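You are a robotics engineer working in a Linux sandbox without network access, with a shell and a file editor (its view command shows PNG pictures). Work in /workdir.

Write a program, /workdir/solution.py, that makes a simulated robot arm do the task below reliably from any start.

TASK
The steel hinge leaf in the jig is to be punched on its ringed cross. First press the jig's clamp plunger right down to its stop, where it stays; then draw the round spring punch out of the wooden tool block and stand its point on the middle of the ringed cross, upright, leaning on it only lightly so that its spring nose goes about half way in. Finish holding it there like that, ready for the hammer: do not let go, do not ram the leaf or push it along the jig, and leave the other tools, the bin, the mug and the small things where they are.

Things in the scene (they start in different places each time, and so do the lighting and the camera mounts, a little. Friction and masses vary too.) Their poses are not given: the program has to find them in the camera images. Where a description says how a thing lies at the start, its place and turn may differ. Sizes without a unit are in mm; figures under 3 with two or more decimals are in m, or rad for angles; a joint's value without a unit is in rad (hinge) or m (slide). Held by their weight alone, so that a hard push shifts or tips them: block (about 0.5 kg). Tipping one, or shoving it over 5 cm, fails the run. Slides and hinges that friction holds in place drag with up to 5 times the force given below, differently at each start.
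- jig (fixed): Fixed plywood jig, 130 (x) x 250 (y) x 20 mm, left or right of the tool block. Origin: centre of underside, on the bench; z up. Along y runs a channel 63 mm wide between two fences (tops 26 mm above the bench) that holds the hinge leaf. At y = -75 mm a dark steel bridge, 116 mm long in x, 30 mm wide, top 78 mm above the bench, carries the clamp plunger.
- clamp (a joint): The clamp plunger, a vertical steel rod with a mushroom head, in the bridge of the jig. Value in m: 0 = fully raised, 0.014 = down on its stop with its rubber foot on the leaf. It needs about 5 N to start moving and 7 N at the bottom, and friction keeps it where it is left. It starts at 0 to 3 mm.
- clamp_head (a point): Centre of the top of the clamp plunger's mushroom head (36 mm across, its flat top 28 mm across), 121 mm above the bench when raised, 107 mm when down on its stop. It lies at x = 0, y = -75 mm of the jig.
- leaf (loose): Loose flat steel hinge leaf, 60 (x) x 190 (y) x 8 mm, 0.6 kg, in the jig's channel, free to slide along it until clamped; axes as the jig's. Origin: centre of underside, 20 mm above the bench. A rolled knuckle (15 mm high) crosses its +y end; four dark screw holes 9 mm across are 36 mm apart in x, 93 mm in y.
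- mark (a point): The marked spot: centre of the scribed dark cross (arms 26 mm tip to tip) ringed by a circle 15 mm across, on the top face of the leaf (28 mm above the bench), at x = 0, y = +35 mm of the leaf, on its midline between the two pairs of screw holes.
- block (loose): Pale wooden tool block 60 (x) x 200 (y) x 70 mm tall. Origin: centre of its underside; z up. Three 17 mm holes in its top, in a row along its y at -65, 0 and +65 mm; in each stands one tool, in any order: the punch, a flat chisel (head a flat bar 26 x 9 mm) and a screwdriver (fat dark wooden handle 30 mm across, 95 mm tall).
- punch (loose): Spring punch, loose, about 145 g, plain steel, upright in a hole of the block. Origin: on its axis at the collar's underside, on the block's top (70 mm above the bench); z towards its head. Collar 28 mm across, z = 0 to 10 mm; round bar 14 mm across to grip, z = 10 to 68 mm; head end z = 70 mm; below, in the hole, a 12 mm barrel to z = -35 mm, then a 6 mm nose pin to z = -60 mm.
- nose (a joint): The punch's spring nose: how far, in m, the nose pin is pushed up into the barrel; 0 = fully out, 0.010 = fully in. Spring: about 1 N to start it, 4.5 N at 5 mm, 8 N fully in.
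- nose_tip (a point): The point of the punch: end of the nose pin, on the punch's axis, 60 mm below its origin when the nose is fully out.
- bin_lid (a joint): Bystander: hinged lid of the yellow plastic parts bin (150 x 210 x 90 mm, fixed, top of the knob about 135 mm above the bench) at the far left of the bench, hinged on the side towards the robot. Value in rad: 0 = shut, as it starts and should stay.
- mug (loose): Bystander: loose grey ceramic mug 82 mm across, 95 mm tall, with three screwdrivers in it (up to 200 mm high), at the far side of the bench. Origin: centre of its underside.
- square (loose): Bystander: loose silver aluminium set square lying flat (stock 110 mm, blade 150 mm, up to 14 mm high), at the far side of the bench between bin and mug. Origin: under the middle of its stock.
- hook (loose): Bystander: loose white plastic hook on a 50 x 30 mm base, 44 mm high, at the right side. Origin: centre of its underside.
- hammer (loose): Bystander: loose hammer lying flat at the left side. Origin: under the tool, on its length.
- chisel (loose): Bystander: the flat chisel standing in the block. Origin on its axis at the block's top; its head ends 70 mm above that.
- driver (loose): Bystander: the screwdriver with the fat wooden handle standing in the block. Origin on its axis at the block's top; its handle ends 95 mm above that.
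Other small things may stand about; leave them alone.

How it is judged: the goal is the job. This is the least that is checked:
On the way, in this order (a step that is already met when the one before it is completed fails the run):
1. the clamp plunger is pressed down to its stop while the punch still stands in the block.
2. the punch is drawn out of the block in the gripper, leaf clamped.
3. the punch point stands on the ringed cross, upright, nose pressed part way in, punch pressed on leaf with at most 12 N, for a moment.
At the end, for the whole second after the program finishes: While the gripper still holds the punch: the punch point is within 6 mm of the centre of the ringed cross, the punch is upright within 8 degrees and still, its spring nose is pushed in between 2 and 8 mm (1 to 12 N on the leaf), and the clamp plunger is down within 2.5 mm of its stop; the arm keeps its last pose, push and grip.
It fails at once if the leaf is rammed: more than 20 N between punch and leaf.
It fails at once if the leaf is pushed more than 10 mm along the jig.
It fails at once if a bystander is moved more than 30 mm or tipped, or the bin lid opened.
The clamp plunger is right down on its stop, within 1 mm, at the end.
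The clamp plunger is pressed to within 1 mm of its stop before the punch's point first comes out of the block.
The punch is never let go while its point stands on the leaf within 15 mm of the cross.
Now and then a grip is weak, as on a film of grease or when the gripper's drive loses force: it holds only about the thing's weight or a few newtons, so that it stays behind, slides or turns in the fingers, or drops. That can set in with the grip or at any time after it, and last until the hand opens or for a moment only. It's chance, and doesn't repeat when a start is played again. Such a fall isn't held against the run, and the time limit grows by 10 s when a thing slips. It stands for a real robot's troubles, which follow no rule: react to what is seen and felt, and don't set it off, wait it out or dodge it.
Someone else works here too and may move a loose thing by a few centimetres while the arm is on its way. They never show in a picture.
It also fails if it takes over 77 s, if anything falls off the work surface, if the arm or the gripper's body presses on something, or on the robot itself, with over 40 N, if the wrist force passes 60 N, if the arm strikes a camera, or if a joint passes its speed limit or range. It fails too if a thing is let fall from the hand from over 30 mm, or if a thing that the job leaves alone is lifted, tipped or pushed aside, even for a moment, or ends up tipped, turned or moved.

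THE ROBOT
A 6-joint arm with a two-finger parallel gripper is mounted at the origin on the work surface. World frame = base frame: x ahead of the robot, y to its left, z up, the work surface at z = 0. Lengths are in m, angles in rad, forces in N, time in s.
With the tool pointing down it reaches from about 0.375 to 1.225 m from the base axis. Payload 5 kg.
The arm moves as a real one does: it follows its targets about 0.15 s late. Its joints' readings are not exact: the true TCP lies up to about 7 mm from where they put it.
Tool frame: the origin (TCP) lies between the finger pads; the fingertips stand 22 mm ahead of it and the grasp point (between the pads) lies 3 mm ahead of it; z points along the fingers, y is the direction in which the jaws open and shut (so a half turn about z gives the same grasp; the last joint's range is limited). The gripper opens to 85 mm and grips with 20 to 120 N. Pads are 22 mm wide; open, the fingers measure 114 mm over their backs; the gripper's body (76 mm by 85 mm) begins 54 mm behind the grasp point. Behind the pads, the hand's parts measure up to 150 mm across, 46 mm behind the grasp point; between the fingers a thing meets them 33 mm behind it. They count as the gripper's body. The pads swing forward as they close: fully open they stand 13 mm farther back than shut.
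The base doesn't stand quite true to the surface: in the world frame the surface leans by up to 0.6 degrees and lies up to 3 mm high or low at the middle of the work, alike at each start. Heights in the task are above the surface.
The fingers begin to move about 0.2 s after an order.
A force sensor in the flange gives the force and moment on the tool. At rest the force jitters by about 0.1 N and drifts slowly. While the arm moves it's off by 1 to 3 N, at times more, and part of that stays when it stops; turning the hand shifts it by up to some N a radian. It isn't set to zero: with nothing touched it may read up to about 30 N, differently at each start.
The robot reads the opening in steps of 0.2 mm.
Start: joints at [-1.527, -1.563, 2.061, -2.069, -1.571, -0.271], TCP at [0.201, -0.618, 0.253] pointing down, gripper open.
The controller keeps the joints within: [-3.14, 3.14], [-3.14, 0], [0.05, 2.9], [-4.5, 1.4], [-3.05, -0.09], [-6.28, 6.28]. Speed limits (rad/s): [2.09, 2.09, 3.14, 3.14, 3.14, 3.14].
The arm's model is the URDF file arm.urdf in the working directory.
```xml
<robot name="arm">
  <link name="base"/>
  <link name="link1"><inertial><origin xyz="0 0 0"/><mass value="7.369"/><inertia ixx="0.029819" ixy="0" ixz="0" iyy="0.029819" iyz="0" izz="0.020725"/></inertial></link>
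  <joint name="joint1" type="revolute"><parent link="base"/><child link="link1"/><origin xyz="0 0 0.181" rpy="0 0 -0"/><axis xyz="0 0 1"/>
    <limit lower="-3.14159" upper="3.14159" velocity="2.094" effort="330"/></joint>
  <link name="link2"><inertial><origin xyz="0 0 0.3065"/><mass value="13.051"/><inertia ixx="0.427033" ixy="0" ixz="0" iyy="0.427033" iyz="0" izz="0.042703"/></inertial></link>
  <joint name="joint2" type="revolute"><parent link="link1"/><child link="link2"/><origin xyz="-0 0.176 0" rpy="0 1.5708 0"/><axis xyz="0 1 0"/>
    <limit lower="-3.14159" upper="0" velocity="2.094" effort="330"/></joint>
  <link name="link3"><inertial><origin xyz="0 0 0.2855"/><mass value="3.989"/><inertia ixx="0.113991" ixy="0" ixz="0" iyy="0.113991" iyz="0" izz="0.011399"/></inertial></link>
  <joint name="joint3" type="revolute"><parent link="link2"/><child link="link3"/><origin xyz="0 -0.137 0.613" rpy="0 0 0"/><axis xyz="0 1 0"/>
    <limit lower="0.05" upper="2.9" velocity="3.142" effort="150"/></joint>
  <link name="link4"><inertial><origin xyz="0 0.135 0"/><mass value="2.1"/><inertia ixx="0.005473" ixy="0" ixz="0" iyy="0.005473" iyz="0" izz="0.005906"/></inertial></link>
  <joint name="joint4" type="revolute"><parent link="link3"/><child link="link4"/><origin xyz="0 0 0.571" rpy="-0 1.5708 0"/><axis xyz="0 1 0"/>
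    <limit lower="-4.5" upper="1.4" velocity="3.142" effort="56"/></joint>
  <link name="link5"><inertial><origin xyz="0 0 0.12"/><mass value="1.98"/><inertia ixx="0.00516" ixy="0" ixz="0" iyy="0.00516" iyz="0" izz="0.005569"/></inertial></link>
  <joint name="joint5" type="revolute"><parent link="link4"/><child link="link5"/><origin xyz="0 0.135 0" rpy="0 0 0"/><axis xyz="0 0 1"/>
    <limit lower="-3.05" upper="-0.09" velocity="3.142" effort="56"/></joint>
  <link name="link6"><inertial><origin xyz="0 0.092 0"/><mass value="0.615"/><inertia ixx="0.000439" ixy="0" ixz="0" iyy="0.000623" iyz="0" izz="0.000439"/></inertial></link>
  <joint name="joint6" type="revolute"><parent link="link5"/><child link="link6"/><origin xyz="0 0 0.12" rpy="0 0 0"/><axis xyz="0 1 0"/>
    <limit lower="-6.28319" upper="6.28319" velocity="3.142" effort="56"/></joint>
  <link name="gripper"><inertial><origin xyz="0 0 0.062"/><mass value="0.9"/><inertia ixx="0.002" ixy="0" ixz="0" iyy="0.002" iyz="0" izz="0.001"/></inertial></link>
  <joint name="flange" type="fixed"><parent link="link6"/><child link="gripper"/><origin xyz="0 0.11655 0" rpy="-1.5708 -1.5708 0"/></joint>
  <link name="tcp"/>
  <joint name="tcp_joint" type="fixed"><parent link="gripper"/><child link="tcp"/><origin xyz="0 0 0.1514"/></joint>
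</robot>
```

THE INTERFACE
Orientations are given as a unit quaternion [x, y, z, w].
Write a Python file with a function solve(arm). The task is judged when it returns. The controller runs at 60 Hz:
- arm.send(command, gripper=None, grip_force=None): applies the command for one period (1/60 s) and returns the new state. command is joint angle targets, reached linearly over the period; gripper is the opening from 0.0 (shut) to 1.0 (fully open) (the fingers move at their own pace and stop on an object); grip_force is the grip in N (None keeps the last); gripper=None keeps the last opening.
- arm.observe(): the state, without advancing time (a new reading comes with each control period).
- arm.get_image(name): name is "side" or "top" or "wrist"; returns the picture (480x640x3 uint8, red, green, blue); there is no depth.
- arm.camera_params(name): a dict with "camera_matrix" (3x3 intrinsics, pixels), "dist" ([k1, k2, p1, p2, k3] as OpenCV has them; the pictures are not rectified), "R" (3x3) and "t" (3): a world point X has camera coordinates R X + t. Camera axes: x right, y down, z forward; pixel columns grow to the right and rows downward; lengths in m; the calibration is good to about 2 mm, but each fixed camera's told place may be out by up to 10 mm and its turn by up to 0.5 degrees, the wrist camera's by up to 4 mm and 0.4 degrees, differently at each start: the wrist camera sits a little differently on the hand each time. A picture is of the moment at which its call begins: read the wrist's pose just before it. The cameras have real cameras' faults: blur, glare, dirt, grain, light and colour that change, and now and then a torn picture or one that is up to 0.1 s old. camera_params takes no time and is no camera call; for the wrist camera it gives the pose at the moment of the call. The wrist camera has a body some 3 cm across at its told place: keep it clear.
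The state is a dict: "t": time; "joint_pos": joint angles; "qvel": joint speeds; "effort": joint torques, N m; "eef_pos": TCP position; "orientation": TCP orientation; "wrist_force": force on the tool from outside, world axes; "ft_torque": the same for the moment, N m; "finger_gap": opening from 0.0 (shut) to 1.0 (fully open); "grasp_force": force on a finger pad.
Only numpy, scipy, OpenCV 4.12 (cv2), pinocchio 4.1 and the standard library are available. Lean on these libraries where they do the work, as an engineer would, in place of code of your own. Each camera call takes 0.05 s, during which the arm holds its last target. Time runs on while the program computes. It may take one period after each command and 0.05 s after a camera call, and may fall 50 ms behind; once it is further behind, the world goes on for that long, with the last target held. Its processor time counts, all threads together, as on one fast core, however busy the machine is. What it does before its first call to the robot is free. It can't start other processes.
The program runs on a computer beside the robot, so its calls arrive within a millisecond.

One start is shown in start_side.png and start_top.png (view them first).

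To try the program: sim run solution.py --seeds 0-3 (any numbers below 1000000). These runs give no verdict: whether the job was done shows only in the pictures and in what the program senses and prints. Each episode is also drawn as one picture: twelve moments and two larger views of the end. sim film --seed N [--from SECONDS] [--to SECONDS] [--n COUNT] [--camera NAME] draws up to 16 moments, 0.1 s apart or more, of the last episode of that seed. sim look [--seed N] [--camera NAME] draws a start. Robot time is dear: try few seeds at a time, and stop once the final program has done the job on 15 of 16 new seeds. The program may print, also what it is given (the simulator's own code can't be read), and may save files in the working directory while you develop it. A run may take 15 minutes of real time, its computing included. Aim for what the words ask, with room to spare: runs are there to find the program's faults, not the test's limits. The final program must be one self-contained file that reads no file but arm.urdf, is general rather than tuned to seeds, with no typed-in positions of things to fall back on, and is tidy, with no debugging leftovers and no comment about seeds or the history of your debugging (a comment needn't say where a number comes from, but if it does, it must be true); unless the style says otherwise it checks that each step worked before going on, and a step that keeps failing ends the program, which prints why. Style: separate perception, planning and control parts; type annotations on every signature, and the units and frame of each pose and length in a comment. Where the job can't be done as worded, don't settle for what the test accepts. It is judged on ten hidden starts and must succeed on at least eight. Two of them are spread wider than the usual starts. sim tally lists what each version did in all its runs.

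```bash
cd /workdir; ls -la; sim --help; nproc; python -V
```

View /workdir/start_side.png

View /workdir/start_top.png

```text
total 792
drwxr-xr-x  3 agent agent   4096 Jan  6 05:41 .
drwxr-xr-x 23 root  root    4096 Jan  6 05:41 ..
-rw-r--r--  1 agent agent   2861 Jan  1  1970 arm.urdf
drwxr-xr-x  2 agent agent   4096 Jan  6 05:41 pics
-rw-r--r--  1 agent agent 446754 Jan  1  1970 start_side.png
-rw-r--r--  1 agent agent 341090 Jan  1  1970 start_top.png
usage: sim [-h] {run,look,film,tally} ...

positional arguments:
  {run,look,film,tally}

options:
  -h, --help            show this help message and exit
4
Python 3.13.15
```

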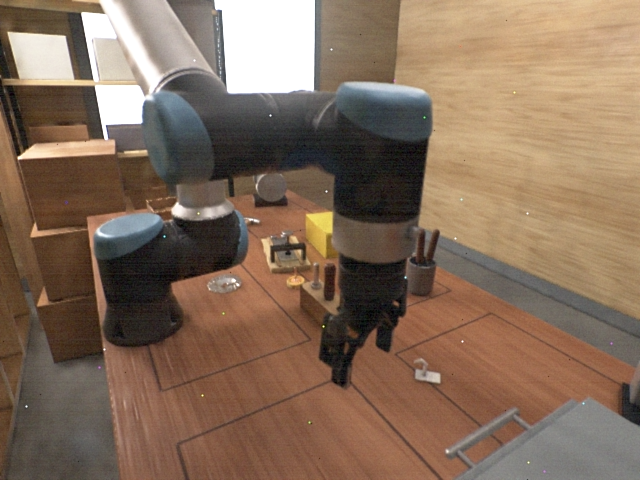

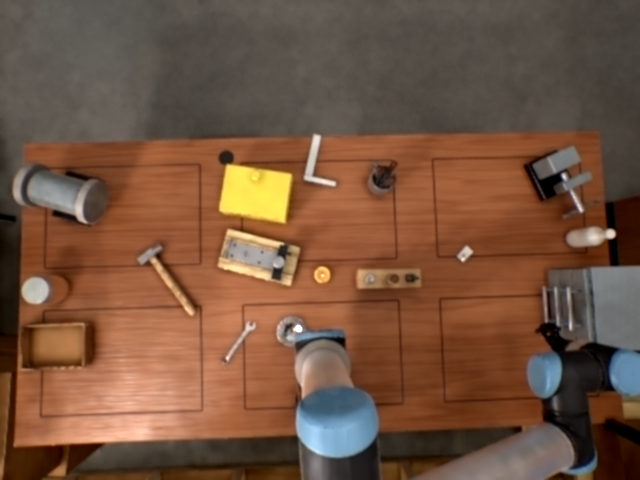

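```bash
cd /workdir; for c in run look film tally; do sim $c --help; done; ls pics; cat arm.urdf | head -5; sim tally; python -c "import cv2,pinocchio,scipy;print(cv2.__version__)"; python -c "import matplotlib"
```

```bash
cd /workdir; for s in 0 1 2 3 4 5; do sim look --seed $s --camera top; done; sim look --seed 0 --camera wrist; ls pics
```

```text
usage: sim run [-h] [--seeds SEEDS] [--film] program

positional arguments:
  program

options:
  -h, --help     show this help message and exit
  --seeds SEEDS
  --film
usage: sim look [-h] [--seed SEED] [--camera CAMERA]

options:
  -h, --help       show this help message and exit
  --seed SEED
  --camera CAMERA
usage: sim film [-h] [--seed SEED] [--from START] [--to STOP] [--n N]
                [--camera CAMERA]

options:
  -h, --help       show this help message and exit
  --seed SEED
  --from START
  --to STOP
  --n N
  --camera CAMERA
usage: sim tally [-h] [program]

positional arguments:
  program

options:
  -h, --help  show this help message and exit
<robot name="arm">
  <link name="base"/>
  <link name="link1"><inertial><origin xyz="0 0 0"/><mass value="7.369"/><inertia ixx="0.029819" ixy="0" ixz="0" iyy="0.029819" iyz="0" izz="0.020725"/></inertial></link>
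  <joint name="joint1" type="revolute"><parent link="base"/><child link="link1"/><origin xyz="0 0 0.181" rpy="0 0 -0"/><axis xyz="0 0 1"/>
    <limit lower="-3.14159" upper="3.14159" velocity="2.094" effort="330"/></joint>
no runs yet
4.12.0
Traceback (most recent call last):
  File "<string>", line 1, in <module>
    import matplotlib
ModuleNotFoundError: No module named 'matplotlib'
```

```text
picture: /workdir/pics/look_1.png
picture: /workdir/pics/look_2.png
picture: /workdir/pics/look_3.png
picture: /workdir/pics/look_4.png
picture: /workdir/pics/look_5.png
picture: /workdir/pics/look_6.png
picture: /workdir/pics/look_7.png
look_1.png
look_2.png
look_3.png
look_4.png
look_5.png
look_6.png
look_7.png
```

```bash
cd /workdir; for s in 6 7 8 9 10 11; do sim look --seed $s --camera top; done; python -c "
import cv2,numpy as np
ims=[cv2.imread(f'pics/look_{i}.png') for i in [1,2,3,4,5,6,8,9,10,11,12,13]]
print(ims[0].shape)
c=[cv2.resize(i[110:370,160:500],None,fx=1.6,fy=1.6,interpolation=cv2.INTER_CUBIC) for i in ims]
cv2.imwrite('m.png',np.vstack([np.hstack(c[i:i+3]) for i in range(0,12,3)]))"
```

View /workdir/m.png

View /workdir/pics/look_7.png

```text
picture: /workdir/pics/look_8.png
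picture: /workdir/pics/look_9.png
picture: /workdir/pics/look_10.png
picture: /workdir/pics/look_11.png
picture: /workdir/pics/look_12.png
picture: /workdir/pics/look_13.png
(480, 640, 3)
```

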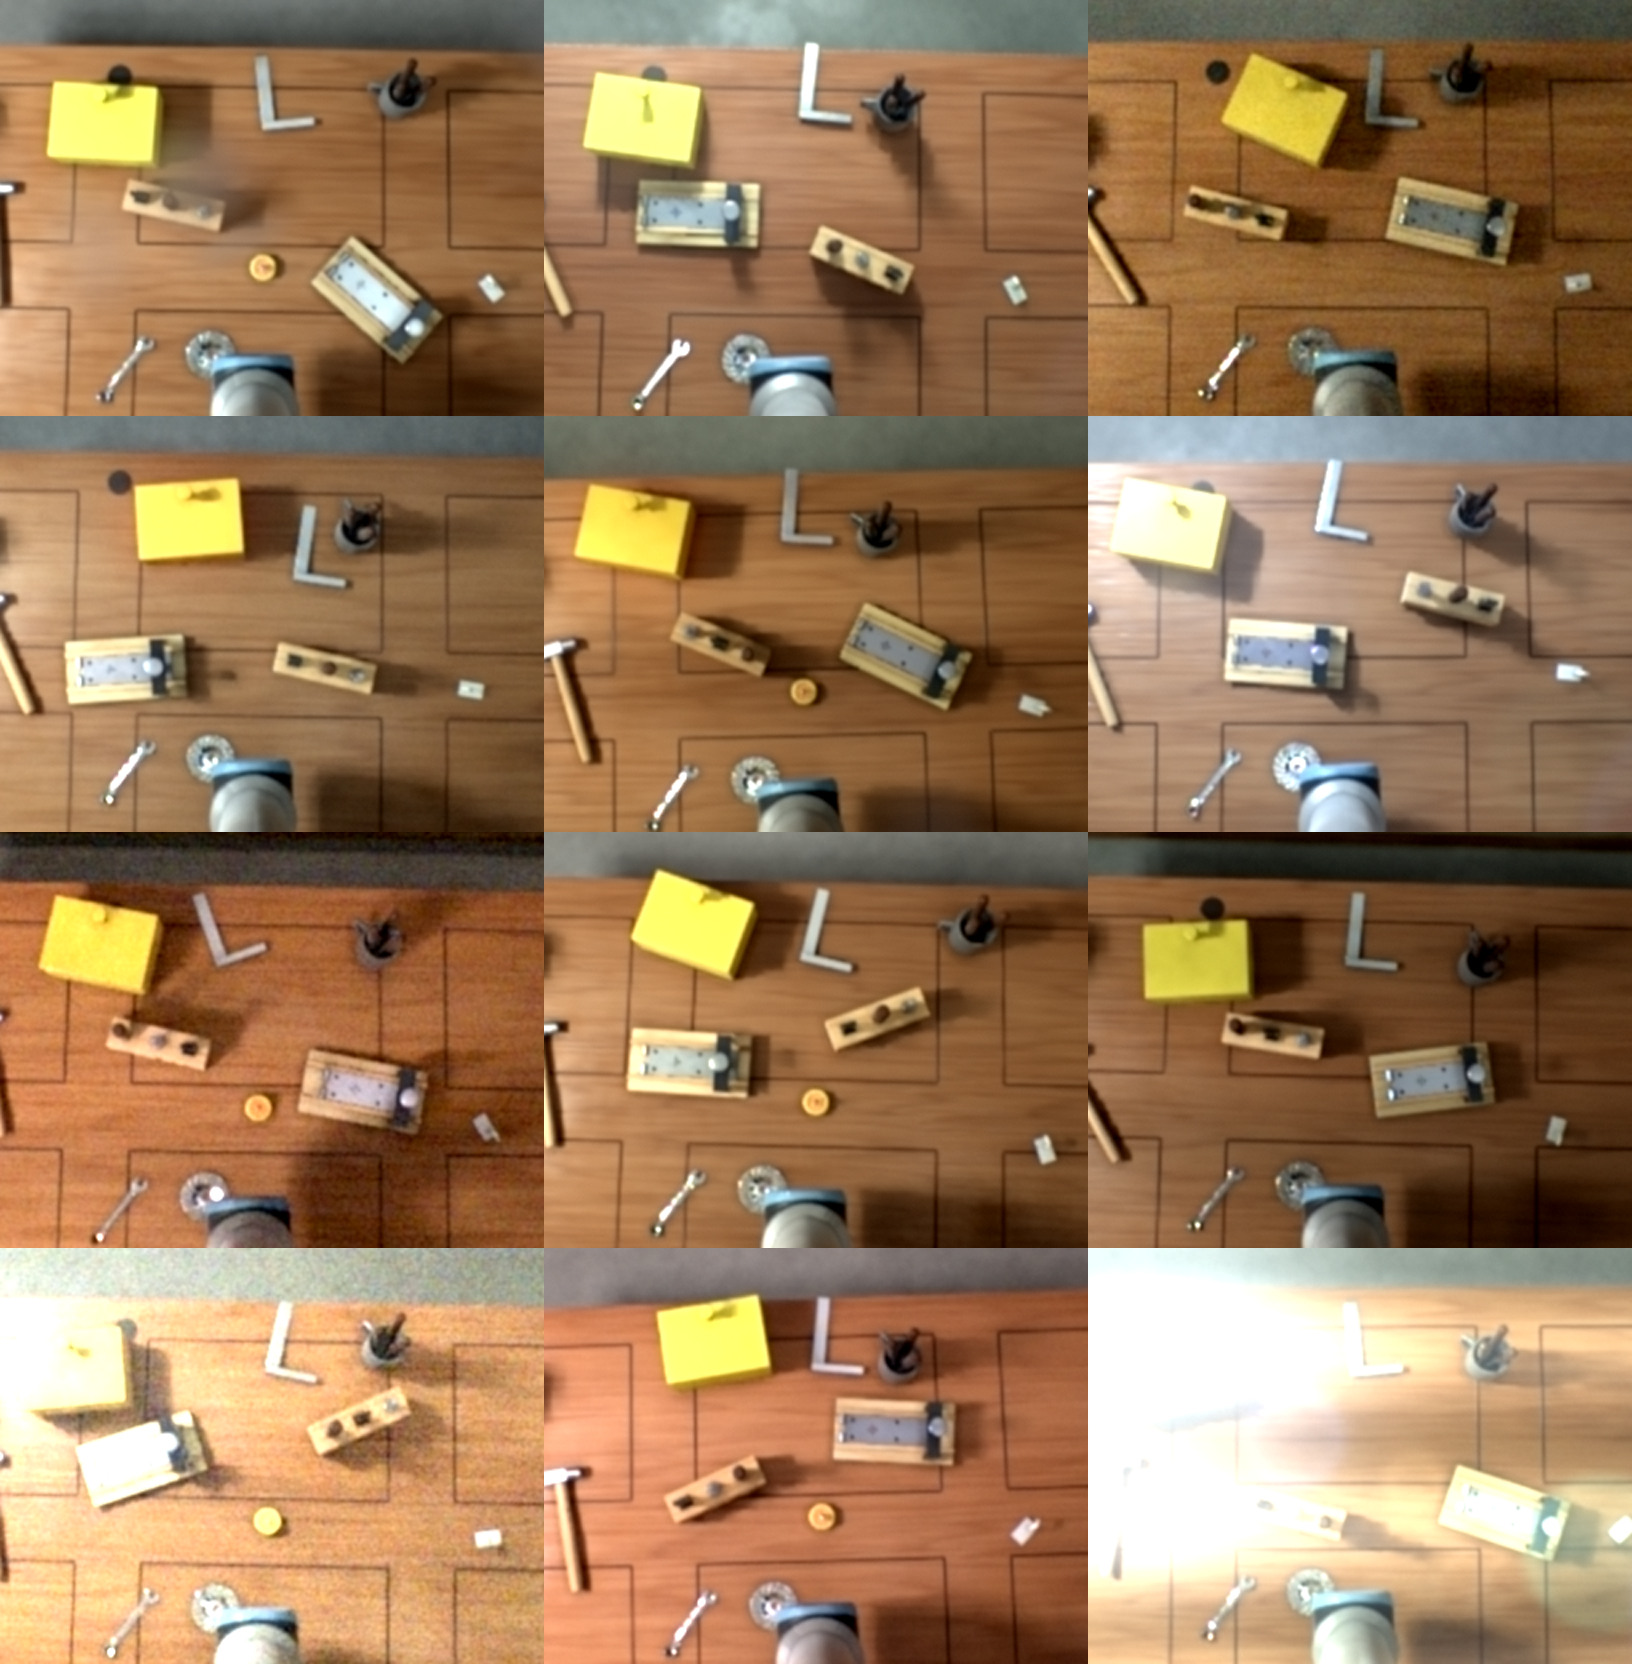

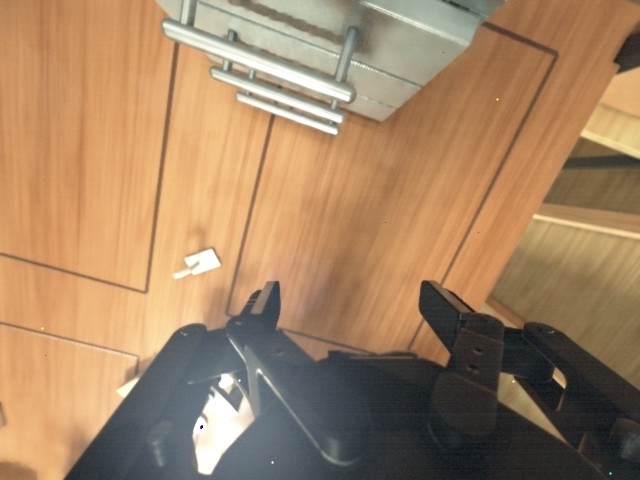

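```bash
cd /workdir; mkdir -p dev data; cat > dev/p0.py <<'E'
import numpy as np
from scipy.spatial.transform import Rotation as Rot
def solve(arm):
    np.set_printoptions(precision=4,suppress=True)
    s=arm.observe(); print(s)
    for n in ['top','side','wrist']:
        c=arm.camera_params(n); print(n,c); R=np.array(c['R']);print('pos',-R.T@np.array(c['t']))
    Rt=Rot.from_quat(s['orientation']).as_matrix()
    print(Rt); print('cam in tool',Rt.T@(-R.T@np.array(c['t'])-s['eef_pos'])); print(Rt.T@R.T)
E
sim run dev/p0.py --seeds 0-1
```

```text
seed 0: ran (1.3 s)
  peaks (forces smoothed over 0.04 s; joint_speed as a share of its limit): {'wrist_N': 0.03, 'joint_speed': 0.0}
  printed:
    {'t': 0.0, 'joint_pos': array([-1.527 , -1.5633,  2.0612, -2.0688, -1.5708, -0.271 ]), 'qvel': array([ 0.0003, -0.0002, -0.0008,  0.0002, -0.0012,  0.0001]), 'effort': array([  0.2489, -42.9039, -41.1351,  -4.1465,  -0.0157,   0.0243]), 'eef_pos': array([ 0.2012, -0.6181,  0.2533]), 'orientation': array([ 0.8092, -0.5875,  0.    ,  0.    ]), 'wrist_force': array([  5.2156,   9.7179, -16.2579]), 'ft_torque': array([ 0.3218, -0.0233,  0.09  ]), 'grasp_force': 0.0, 'finger_gap': 0.9989461358313818}
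    top {'camera_matrix': array([[426.5867,   0.    , 319.5   ],
           [  0.    , 426.5867, 239.5   ],
           [  0.    ,   0.    ,   1.    ]]), 'dist': array([-0.05,  0.06,  0.  ,  0.  ,  0.  ]), 'R': array([[ 0.0082, -1.    ,  0.0051],
           [-0.9963, -0.0087, -0.0859],
           [ 0.086 , -0.0043, -0.9963]]), 't': array([0.0063, 0.5484, 1.4079])}
    pos [0.4253 0.0171 1.4497]
    side {'camera_matrix': array([[391.81,   0.  , 319.48],
           [  0.  , 391.29, 238.18],
           [  0.  ,   0.  ,   1.  ]]), 'dist': array([-0.0513,  0.063 , -0.0003,  0.0013, -0.0217]), 'R': array([[ 0.8366, -0.5476, -0.0131],
           [-0.2309, -0.3309, -0.915 ],
           [ 0.4967,  0.7685, -0.4033]]), 't': array([-0.4468,  0.2126,  0.9808])}
    pos [-0.0643 -0.928   0.5843]
    wrist {'camera_matrix': array([[231.5229,   0.    , 321.1369],
           [  0.    , 231.6257, 240.868 ],
           [  0.    ,   0.    ,   1.    ]]), 'dist': array([0., 0., 0., 0., 0.]), 'R': array([[-0.9507, -0.31  , -0.001 ],
           [-0.2993,  0.9172,  0.263 ],
           [-0.0807,  0.2503, -0.9648]]), 't': array([0.0151, 0.5931, 0.5487])}
    pos [ 0.2362 -0.6767  0.3734]
    [[ 0.3096 -0.9509 -0.    ]
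     [-0.9509 -0.3096 -0.0001]
     [ 0.0001  0.     -1.    ]]
    cam in tool [ 0.0665 -0.015  -0.1201]
    [[ 0.0004 -0.9648 -0.2631]
     [ 1.      0.0006 -0.0008]
     [ 0.001  -0.2631  0.9648]]
seed 1: ran (1.3 s)
  peaks (forces smoothed over 0.04 s; joint_speed as a share of its limit): {'wrist_N': 0.03, 'joint_speed': 0.0}
  printed:
    {'t': 0.0, 'joint_pos': array([-1.527 , -1.5633,  2.0612, -2.0688, -1.5708, -0.271 ]), 'qvel': array([-0.0002,  0.0001, -0.0007,  0.0004,  0.    ,  0.0006]), 'effort': array([  0.262 , -42.9832, -41.1052,  -4.1375,   0.051 ,   0.0564]), 'eef_pos': array([ 0.2013, -0.6181,  0.2533]), 'orientation': array([ 0.8092, -0.5875,  0.    ,  0.    ]), 'wrist_force': array([ 1.3625, -9.4829, -4.1982]), 'ft_torque': array([ 0.0263, -0.0015,  0.0221]), 'grasp_force': 0.0, 'finger_gap': 0.9989461358313818}
    top {'camera_matrix': array([[426.5867,   0.    , 319.5   ],
           [  0.    , 426.5867, 239.5   ],
           [  0.    ,   0.    ,   1.    ]]), 'dist': array([-0.05,  0.06,  0.  ,  0.  ,  0.  ]), 'R': array([[ 0.0145, -0.9996,  0.0241],
           [-0.9959, -0.0165, -0.089 ],
           [ 0.0894, -0.0227, -0.9957]]), 't': array([-0.0013,  0.5457,  1.3856])}
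    pos [0.4197 0.0392 1.4283]
    side {'camera_matrix': array([[391.81,   0.  , 319.48],
           [  0.  , 391.29, 238.18],
           [  0.  ,   0.  ,   1.  ]]), 'dist': array([-0.0513,  0.063 , -0.0003,  0.0013, -0.0217]), 'R': array([[ 0.8523, -0.5231, -0.0044],
           [-0.2107, -0.3354, -0.9182],
           [ 0.4788,  0.7835, -0.3961]]), 't': array([-0.4438,  0.2108,  0.9822])}
    pos [-0.0477 -0.931   0.5806]
    wrist {'camera_matrix': array([[231.5229,   0.    , 321.1369],
           [  0.    , 231.6257, 240.868 ],
           [  0.    ,   0.    ,   1.    ]]), 'dist': array([0., 0., 0., 0., 0.]), 'R': array([[-0.9507, -0.31  , -0.001 ],
           [-0.2993,  0.9172,  0.263 ],
           [-0.0807,  0.2503, -0.9648]]), 't': array([0.0151, 0.5931, 0.5487])}
    pos [ 0.2362 -0.6767  0.3734]
    [[ 0.3096 -0.9509  0.    ]
     [-0.9509 -0.3096 -0.0001]
     [ 0.0001  0.     -1.    ]]
    cam in tool [ 0.0665 -0.015  -0.1201]
    [[ 0.0004 -0.9648 -0.2631]
     [ 1.      0.0006 -0.0008]
     [ 0.001  -0.2631  0.9648]]
2 run
```

```bash
cd /workdir; cat > dev/p1.py <<'E'
import numpy as np, pinocchio as pin, pickle, cv2, os, glob
from scipy.spatial.transform import Rotation as Rot
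M=pin.buildModelFromUrdf('arm.urdf'); D=M.createData(); F=M.getFrameId('tcp')
def fk(q):
    pin.framesForwardKinematics(M,D,q); return D.oMf[F].copy()
def ik(p,R,q):
    q=q.copy()
    for _ in range(50):
        T=fk(q); e=np.r_[p-T.translation,pin.log3(R@T.rotation.T)]
        if np.linalg.norm(e)<1e-6:break
        J=pin.computeFrameJacobian(M,D,q,F,pin.LOCAL_WORLD_ALIGNED)
        d=np.linalg.solve(J,e); q+=d*min(1,0.3/np.abs(d).max())
    return q
def down(y): return Rot.from_euler('z',y).as_matrix()@np.diag([1,-1,-1.])
def solve(arm):
    s=arm.observe(); q=np.array(s['joint_pos']); out=[]; log=[]
    def snap(n):
        s=arm.observe(); c=arm.camera_params(n); out.append((n,s,c,arm.get_image(n)))
    snap('top'); snap('wrist')
    for p,y,T,g in [((.58,0,.42),0,2.2,1),((.6,.22,.25),0,1.3,1),((.6,.22,.25),1.57,1.3,1),((.6,-.22,.25),1.57,1.5,0),((.6,-.22,.25),0,1.3,0)]:
        q1=ik(np.array(p),down(y),q)
        n=int(T*60)
        for i in range(1,n+1):
            u=i/n; log.append(arm.send(q+(q1-q)*(10*u**3-15*u**4+6*u**5),gripper=g))
        q=q1
        for i in range(30): log.append(arm.send(q))
        print(q,log[-1]['eef_pos']-p,log[-1]['wrist_force'])
        snap('wrist')
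    pickle.dump((out,log),open('data/s_%s.pkl'%(abs(hash(tuple(np.round(out[0][2]['t'],4))))%100000),'wb'))
E
sim run dev/p1.py --seeds 6-11; ls -ltr data
```

```text
seed 6: ran (11.75 s)
  peaks (forces smoothed over 0.04 s; joint_speed as a share of its limit): {'wrist_N': 1.68, 'joint_speed': 0.69}
  printed:
    [-0.30469339 -1.78490562  1.94682246 -1.73271941 -1.57079282 -0.30468971] [ 6.09928944e-06 -8.55497520e-07  3.68786807e-06] [-12.29869683  11.2075903    1.15024531]
    [ 0.07568844 -1.57884344  2.08339189 -2.0753524  -1.57079266  0.07569211] [ 2.32583922e-05 -7.83382704e-06  3.20904470e-05] [-12.46364056  10.9605562    1.37922374]
    [ 0.07568908 -1.57884293  2.08339043 -2.0753475  -1.57079605 -1.49430725] [-5.37847513e-06  1.26656889e-05  3.95314539e-06] [-11.98207658   2.28156111   1.50319464]
    [-0.62720006 -1.57884286  2.08339054 -2.07534837 -1.57079848 -2.19719639] [ 7.22236096e-06 -8.20265619e-06  1.48887669e-05] [-12.09216785   2.16652126   1.18628164]
    [-0.62720103 -1.57884321  2.08339107 -2.07534938 -1.57079334 -0.62719735] [ 5.56553224e-06  5.95702601e-06 -1.44094655e-05] [-12.85466941  12.10085526   2.19639475]
seed 7: ran (11.75 s)
  peaks (forces smoothed over 0.04 s; joint_speed as a share of its limit): {'wrist_N': 1.67, 'joint_speed': 0.7}
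  printed:
    [-0.30469339 -1.78490562  1.94682246 -1.73271941 -1.57079282 -0.30468971] [-1.16812613e-07  2.24148709e-05 -3.95757938e-06] [-1.45033674 -7.07055933  0.84026244]
    [ 0.07568844 -1.57884344  2.08339189 -2.0753524  -1.57079266  0.07569211] [-5.96336156e-06 -2.80293772e-06 -1.00077250e-05] [-1.3955662  -7.7164969   1.21978565]
    [ 0.07568908 -1.57884293  2.08339043 -2.0753475  -1.57079605 -1.49430725] [ 6.70349407e-06 -1.18854709e-05 -4.95799265e-06] [ -4.41361104 -12.1554028    1.43088468]
    [-0.62720006 -1.57884286  2.08339054 -2.07534837 -1.57079848 -2.19719639] [-9.33476885e-06  1.97578409e-05 -1.28507319e-05] [ -4.10724517 -12.13666326   0.85912647]
    [-0.62720103 -1.57884321  2.08339107 -2.07534938 -1.57079334 -0.62719735] [1.30683538e-05 9.21781988e-06 1.56897786e-05] [-1.29959838 -7.02955299  1.12786534]
seed 8: ran (11.75 s)
  peaks (forces smoothed over 0.04 s; joint_speed as a share of its limit): {'wrist_N': 1.67, 'joint_speed': 0.7}
  printed:
    [-0.30469339 -1.78490562  1.94682246 -1.73271941 -1.57079282 -0.30468971] [ 7.69702775e-07 -1.06827097e-05  1.17980042e-05] [10.27402992  0.66863369  8.54666769]
    [ 0.07568844 -1.57884344  2.08339189 -2.0753524  -1.57079266  0.07569211] [ 1.09139946e-05 -7.69474280e-06  2.46036064e-05] [9.89995622 0.80383328 8.69988731]
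    [ 0.07568908 -1.57884293  2.08339043 -2.0753475  -1.57079605 -1.49430725] [-1.74548439e-06 -1.51192518e-06  1.34949878e-05] [11.83149764 12.17708904  8.3727524 ]
    [-0.62720006 -1.57884286  2.08339054 -2.07534837 -1.57079848 -2.19719639] [ 6.52373050e-06 -7.73708935e-06  6.97040903e-07] [11.60566461 12.90525389  8.03839852]
    [-0.62720103 -1.57884321  2.08339107 -2.07534938 -1.57079334 -0.62719735] [ 5.11272181e-06 -1.31366184e-05  2.37752949e-05] [9.47539906 1.09578509 8.08560213]
seed 9: ran (11.75 s)
  peaks (forces smoothed over 0.04 s; joint_speed as a share of its limit): {'wrist_N': 1.67, 'joint_speed': 0.7}
  printed:
    [-0.30469339 -1.78490562  1.94682246 -1.73271941 -1.57079282 -0.30468971] [-7.67247886e-06  1.73523730e-05 -2.04553887e-05] [-7.64566332  1.828686   -7.43683976]
    [ 0.07568844 -1.57884344  2.08339189 -2.0753524  -1.57079266  0.07569211] [8.92361038e-06 2.52214481e-06 2.16680438e-05] [-7.1123411   1.43332769 -6.73461128]
    [ 0.07568908 -1.57884293  2.08339043 -2.0753475  -1.57079605 -1.49430725] [-1.05941492e-05 -1.27021658e-05 -2.19355044e-05] [-12.84083491  -0.03247376  -7.31659724]
    [-0.62720006 -1.57884286  2.08339054 -2.07534837 -1.57079848 -2.19719639] [-3.32697872e-06  4.57039845e-06 -2.45409951e-05] [-13.51014729   0.15712162  -7.37508735]
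    [-0.62720103 -1.57884321  2.08339107 -2.07534938 -1.57079334 -0.62719735] [-1.14455380e-05  1.54215564e-05 -1.04988216e-05] [-7.01970669  1.61479926 -8.01579648]
seed 10: ran (11.75 s)
  peaks (forces smoothed over 0.04 s; joint_speed as a share of its limit): {'wrist_N': 1.67, 'joint_speed': 0.7}
  printed:
    [-0.30469339 -1.78490562  1.94682246 -1.73271941 -1.57079282 -0.30468971] [-3.38963174e-07 -1.03809890e-05 -1.89686063e-05] [ 5.41667471 13.20934498 10.03732816]
    [ 0.07568844 -1.57884344  2.08339189 -2.0753524  -1.57079266  0.07569211] [ 6.06784508e-06 -1.24011713e-06  1.20354714e-05] [ 4.85346784 12.67919644  9.99689872]
    [ 0.07568908 -1.57884293  2.08339043 -2.0753475  -1.57079605 -1.49430725] [ 4.61586637e-06 -2.82208721e-06  1.10551218e-05] [ 9.14280813 14.53298368 10.04359102]
    [-0.62720006 -1.57884286  2.08339054 -2.07534837 -1.57079848 -2.19719639] [ 7.59190326e-06 -1.94946370e-05  6.77576430e-06] [ 9.67301162 15.18177623 10.17671946]
    [-0.62720103 -1.57884321  2.08339107 -2.07534938 -1.57079334 -0.62719735] [ 3.02461305e-06  9.32771187e-06 -9.26660066e-06] [ 4.39539728 14.06025743 10.01495626]
seed 11: ran (11.75 s)
  peaks (forces smoothed over 0.04 s; joint_speed as a share of its limit): {'wrist_N': 1.67, 'joint_speed': 0.7}
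  printed:
    [-0.30469339 -1.78490562  1.94682246 -1.73271941 -1.57079282 -0.30468971] [ 8.66536693e-06 -4.06428550e-06 -5.66256585e-06] [-4.25512949  6.02560527 -5.61785419]
    [ 0.07568844 -1.57884344  2.08339189 -2.0753524  -1.57079266  0.07569211] [ 2.50430295e-05 -1.89037039e-05  1.92891192e-05] [-4.36581362  6.01495108 -5.84121609]
    [ 0.07568908 -1.57884293  2.08339043 -2.0753475  -1.57079605 -1.49430725] [2.70461615e-06 1.71858378e-05 3.04722073e-05] [-6.07626723 10.66225414 -5.39644662]
    [-0.62720006 -1.57884286  2.08339054 -2.07534837 -1.57079848 -2.19719639] [2.45677304e-05 1.17700403e-05 7.03649117e-06] [-5.21742933 10.29033193 -5.59338862]
    [-0.62720103 -1.57884321  2.08339107 -2.07534938 -1.57079334 -0.62719735] [-7.20006388e-06  1.28716793e-05 -2.60549230e-05] [-4.53937911  6.77712059 -5.22195696]
seed 6 drawn, picture: /workdir/pics/film_8_6.png
seed 7 drawn, picture: /workdir/pics/film_8_7.png
seed 8 drawn, picture: /workdir/pics/film_8_8.png
seed 9 drawn, picture: /workdir/pics/film_8_9.png
seed 10 drawn, picture: /workdir/pics/film_8_10.png
seed 11 drawn, picture: /workdir/pics/film_8_11.png
6 run
total 39648
-rw-r--r-- 1 agent agent 6766316 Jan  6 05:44 s_40890.pkl
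-rw-r--r-- 1 agent agent 6766316 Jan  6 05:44 s_99136.pkl
-rw-r--r-- 1 agent agent 6766316 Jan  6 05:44 s_35457.pkl
-rw-r--r-- 1 agent agent 6766316 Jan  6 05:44 s_91864.pkl
-rw-r--r-- 1 agent agent 6766316 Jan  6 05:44 s_66677.pkl
-rw-r--r-- 1 agent agent 6766316 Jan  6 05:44 s_4934.pkl
```

```bash
cd /workdir; i=6; for f in $(ls -tr data/s_*.pkl); do mv $f data/survey$i.pkl; i=$((i+1)); done; python -c "
import pickle,cv2,numpy as np
for k,ss in enumerate([(6,7,8),(9,10,11)]):
  rows=[]
  for s in ss:
    o,l=pickle.load(open(f'data/survey{s}.pkl','rb'))
    rows.append(np.hstack([o[i][3] for i in (2,3,5)]))
  cv2.imwrite(f'm{k}.png',np.vstack(rows)[...,::-1])
"
```

View /workdir/m0.png

View /workdir/m1.png

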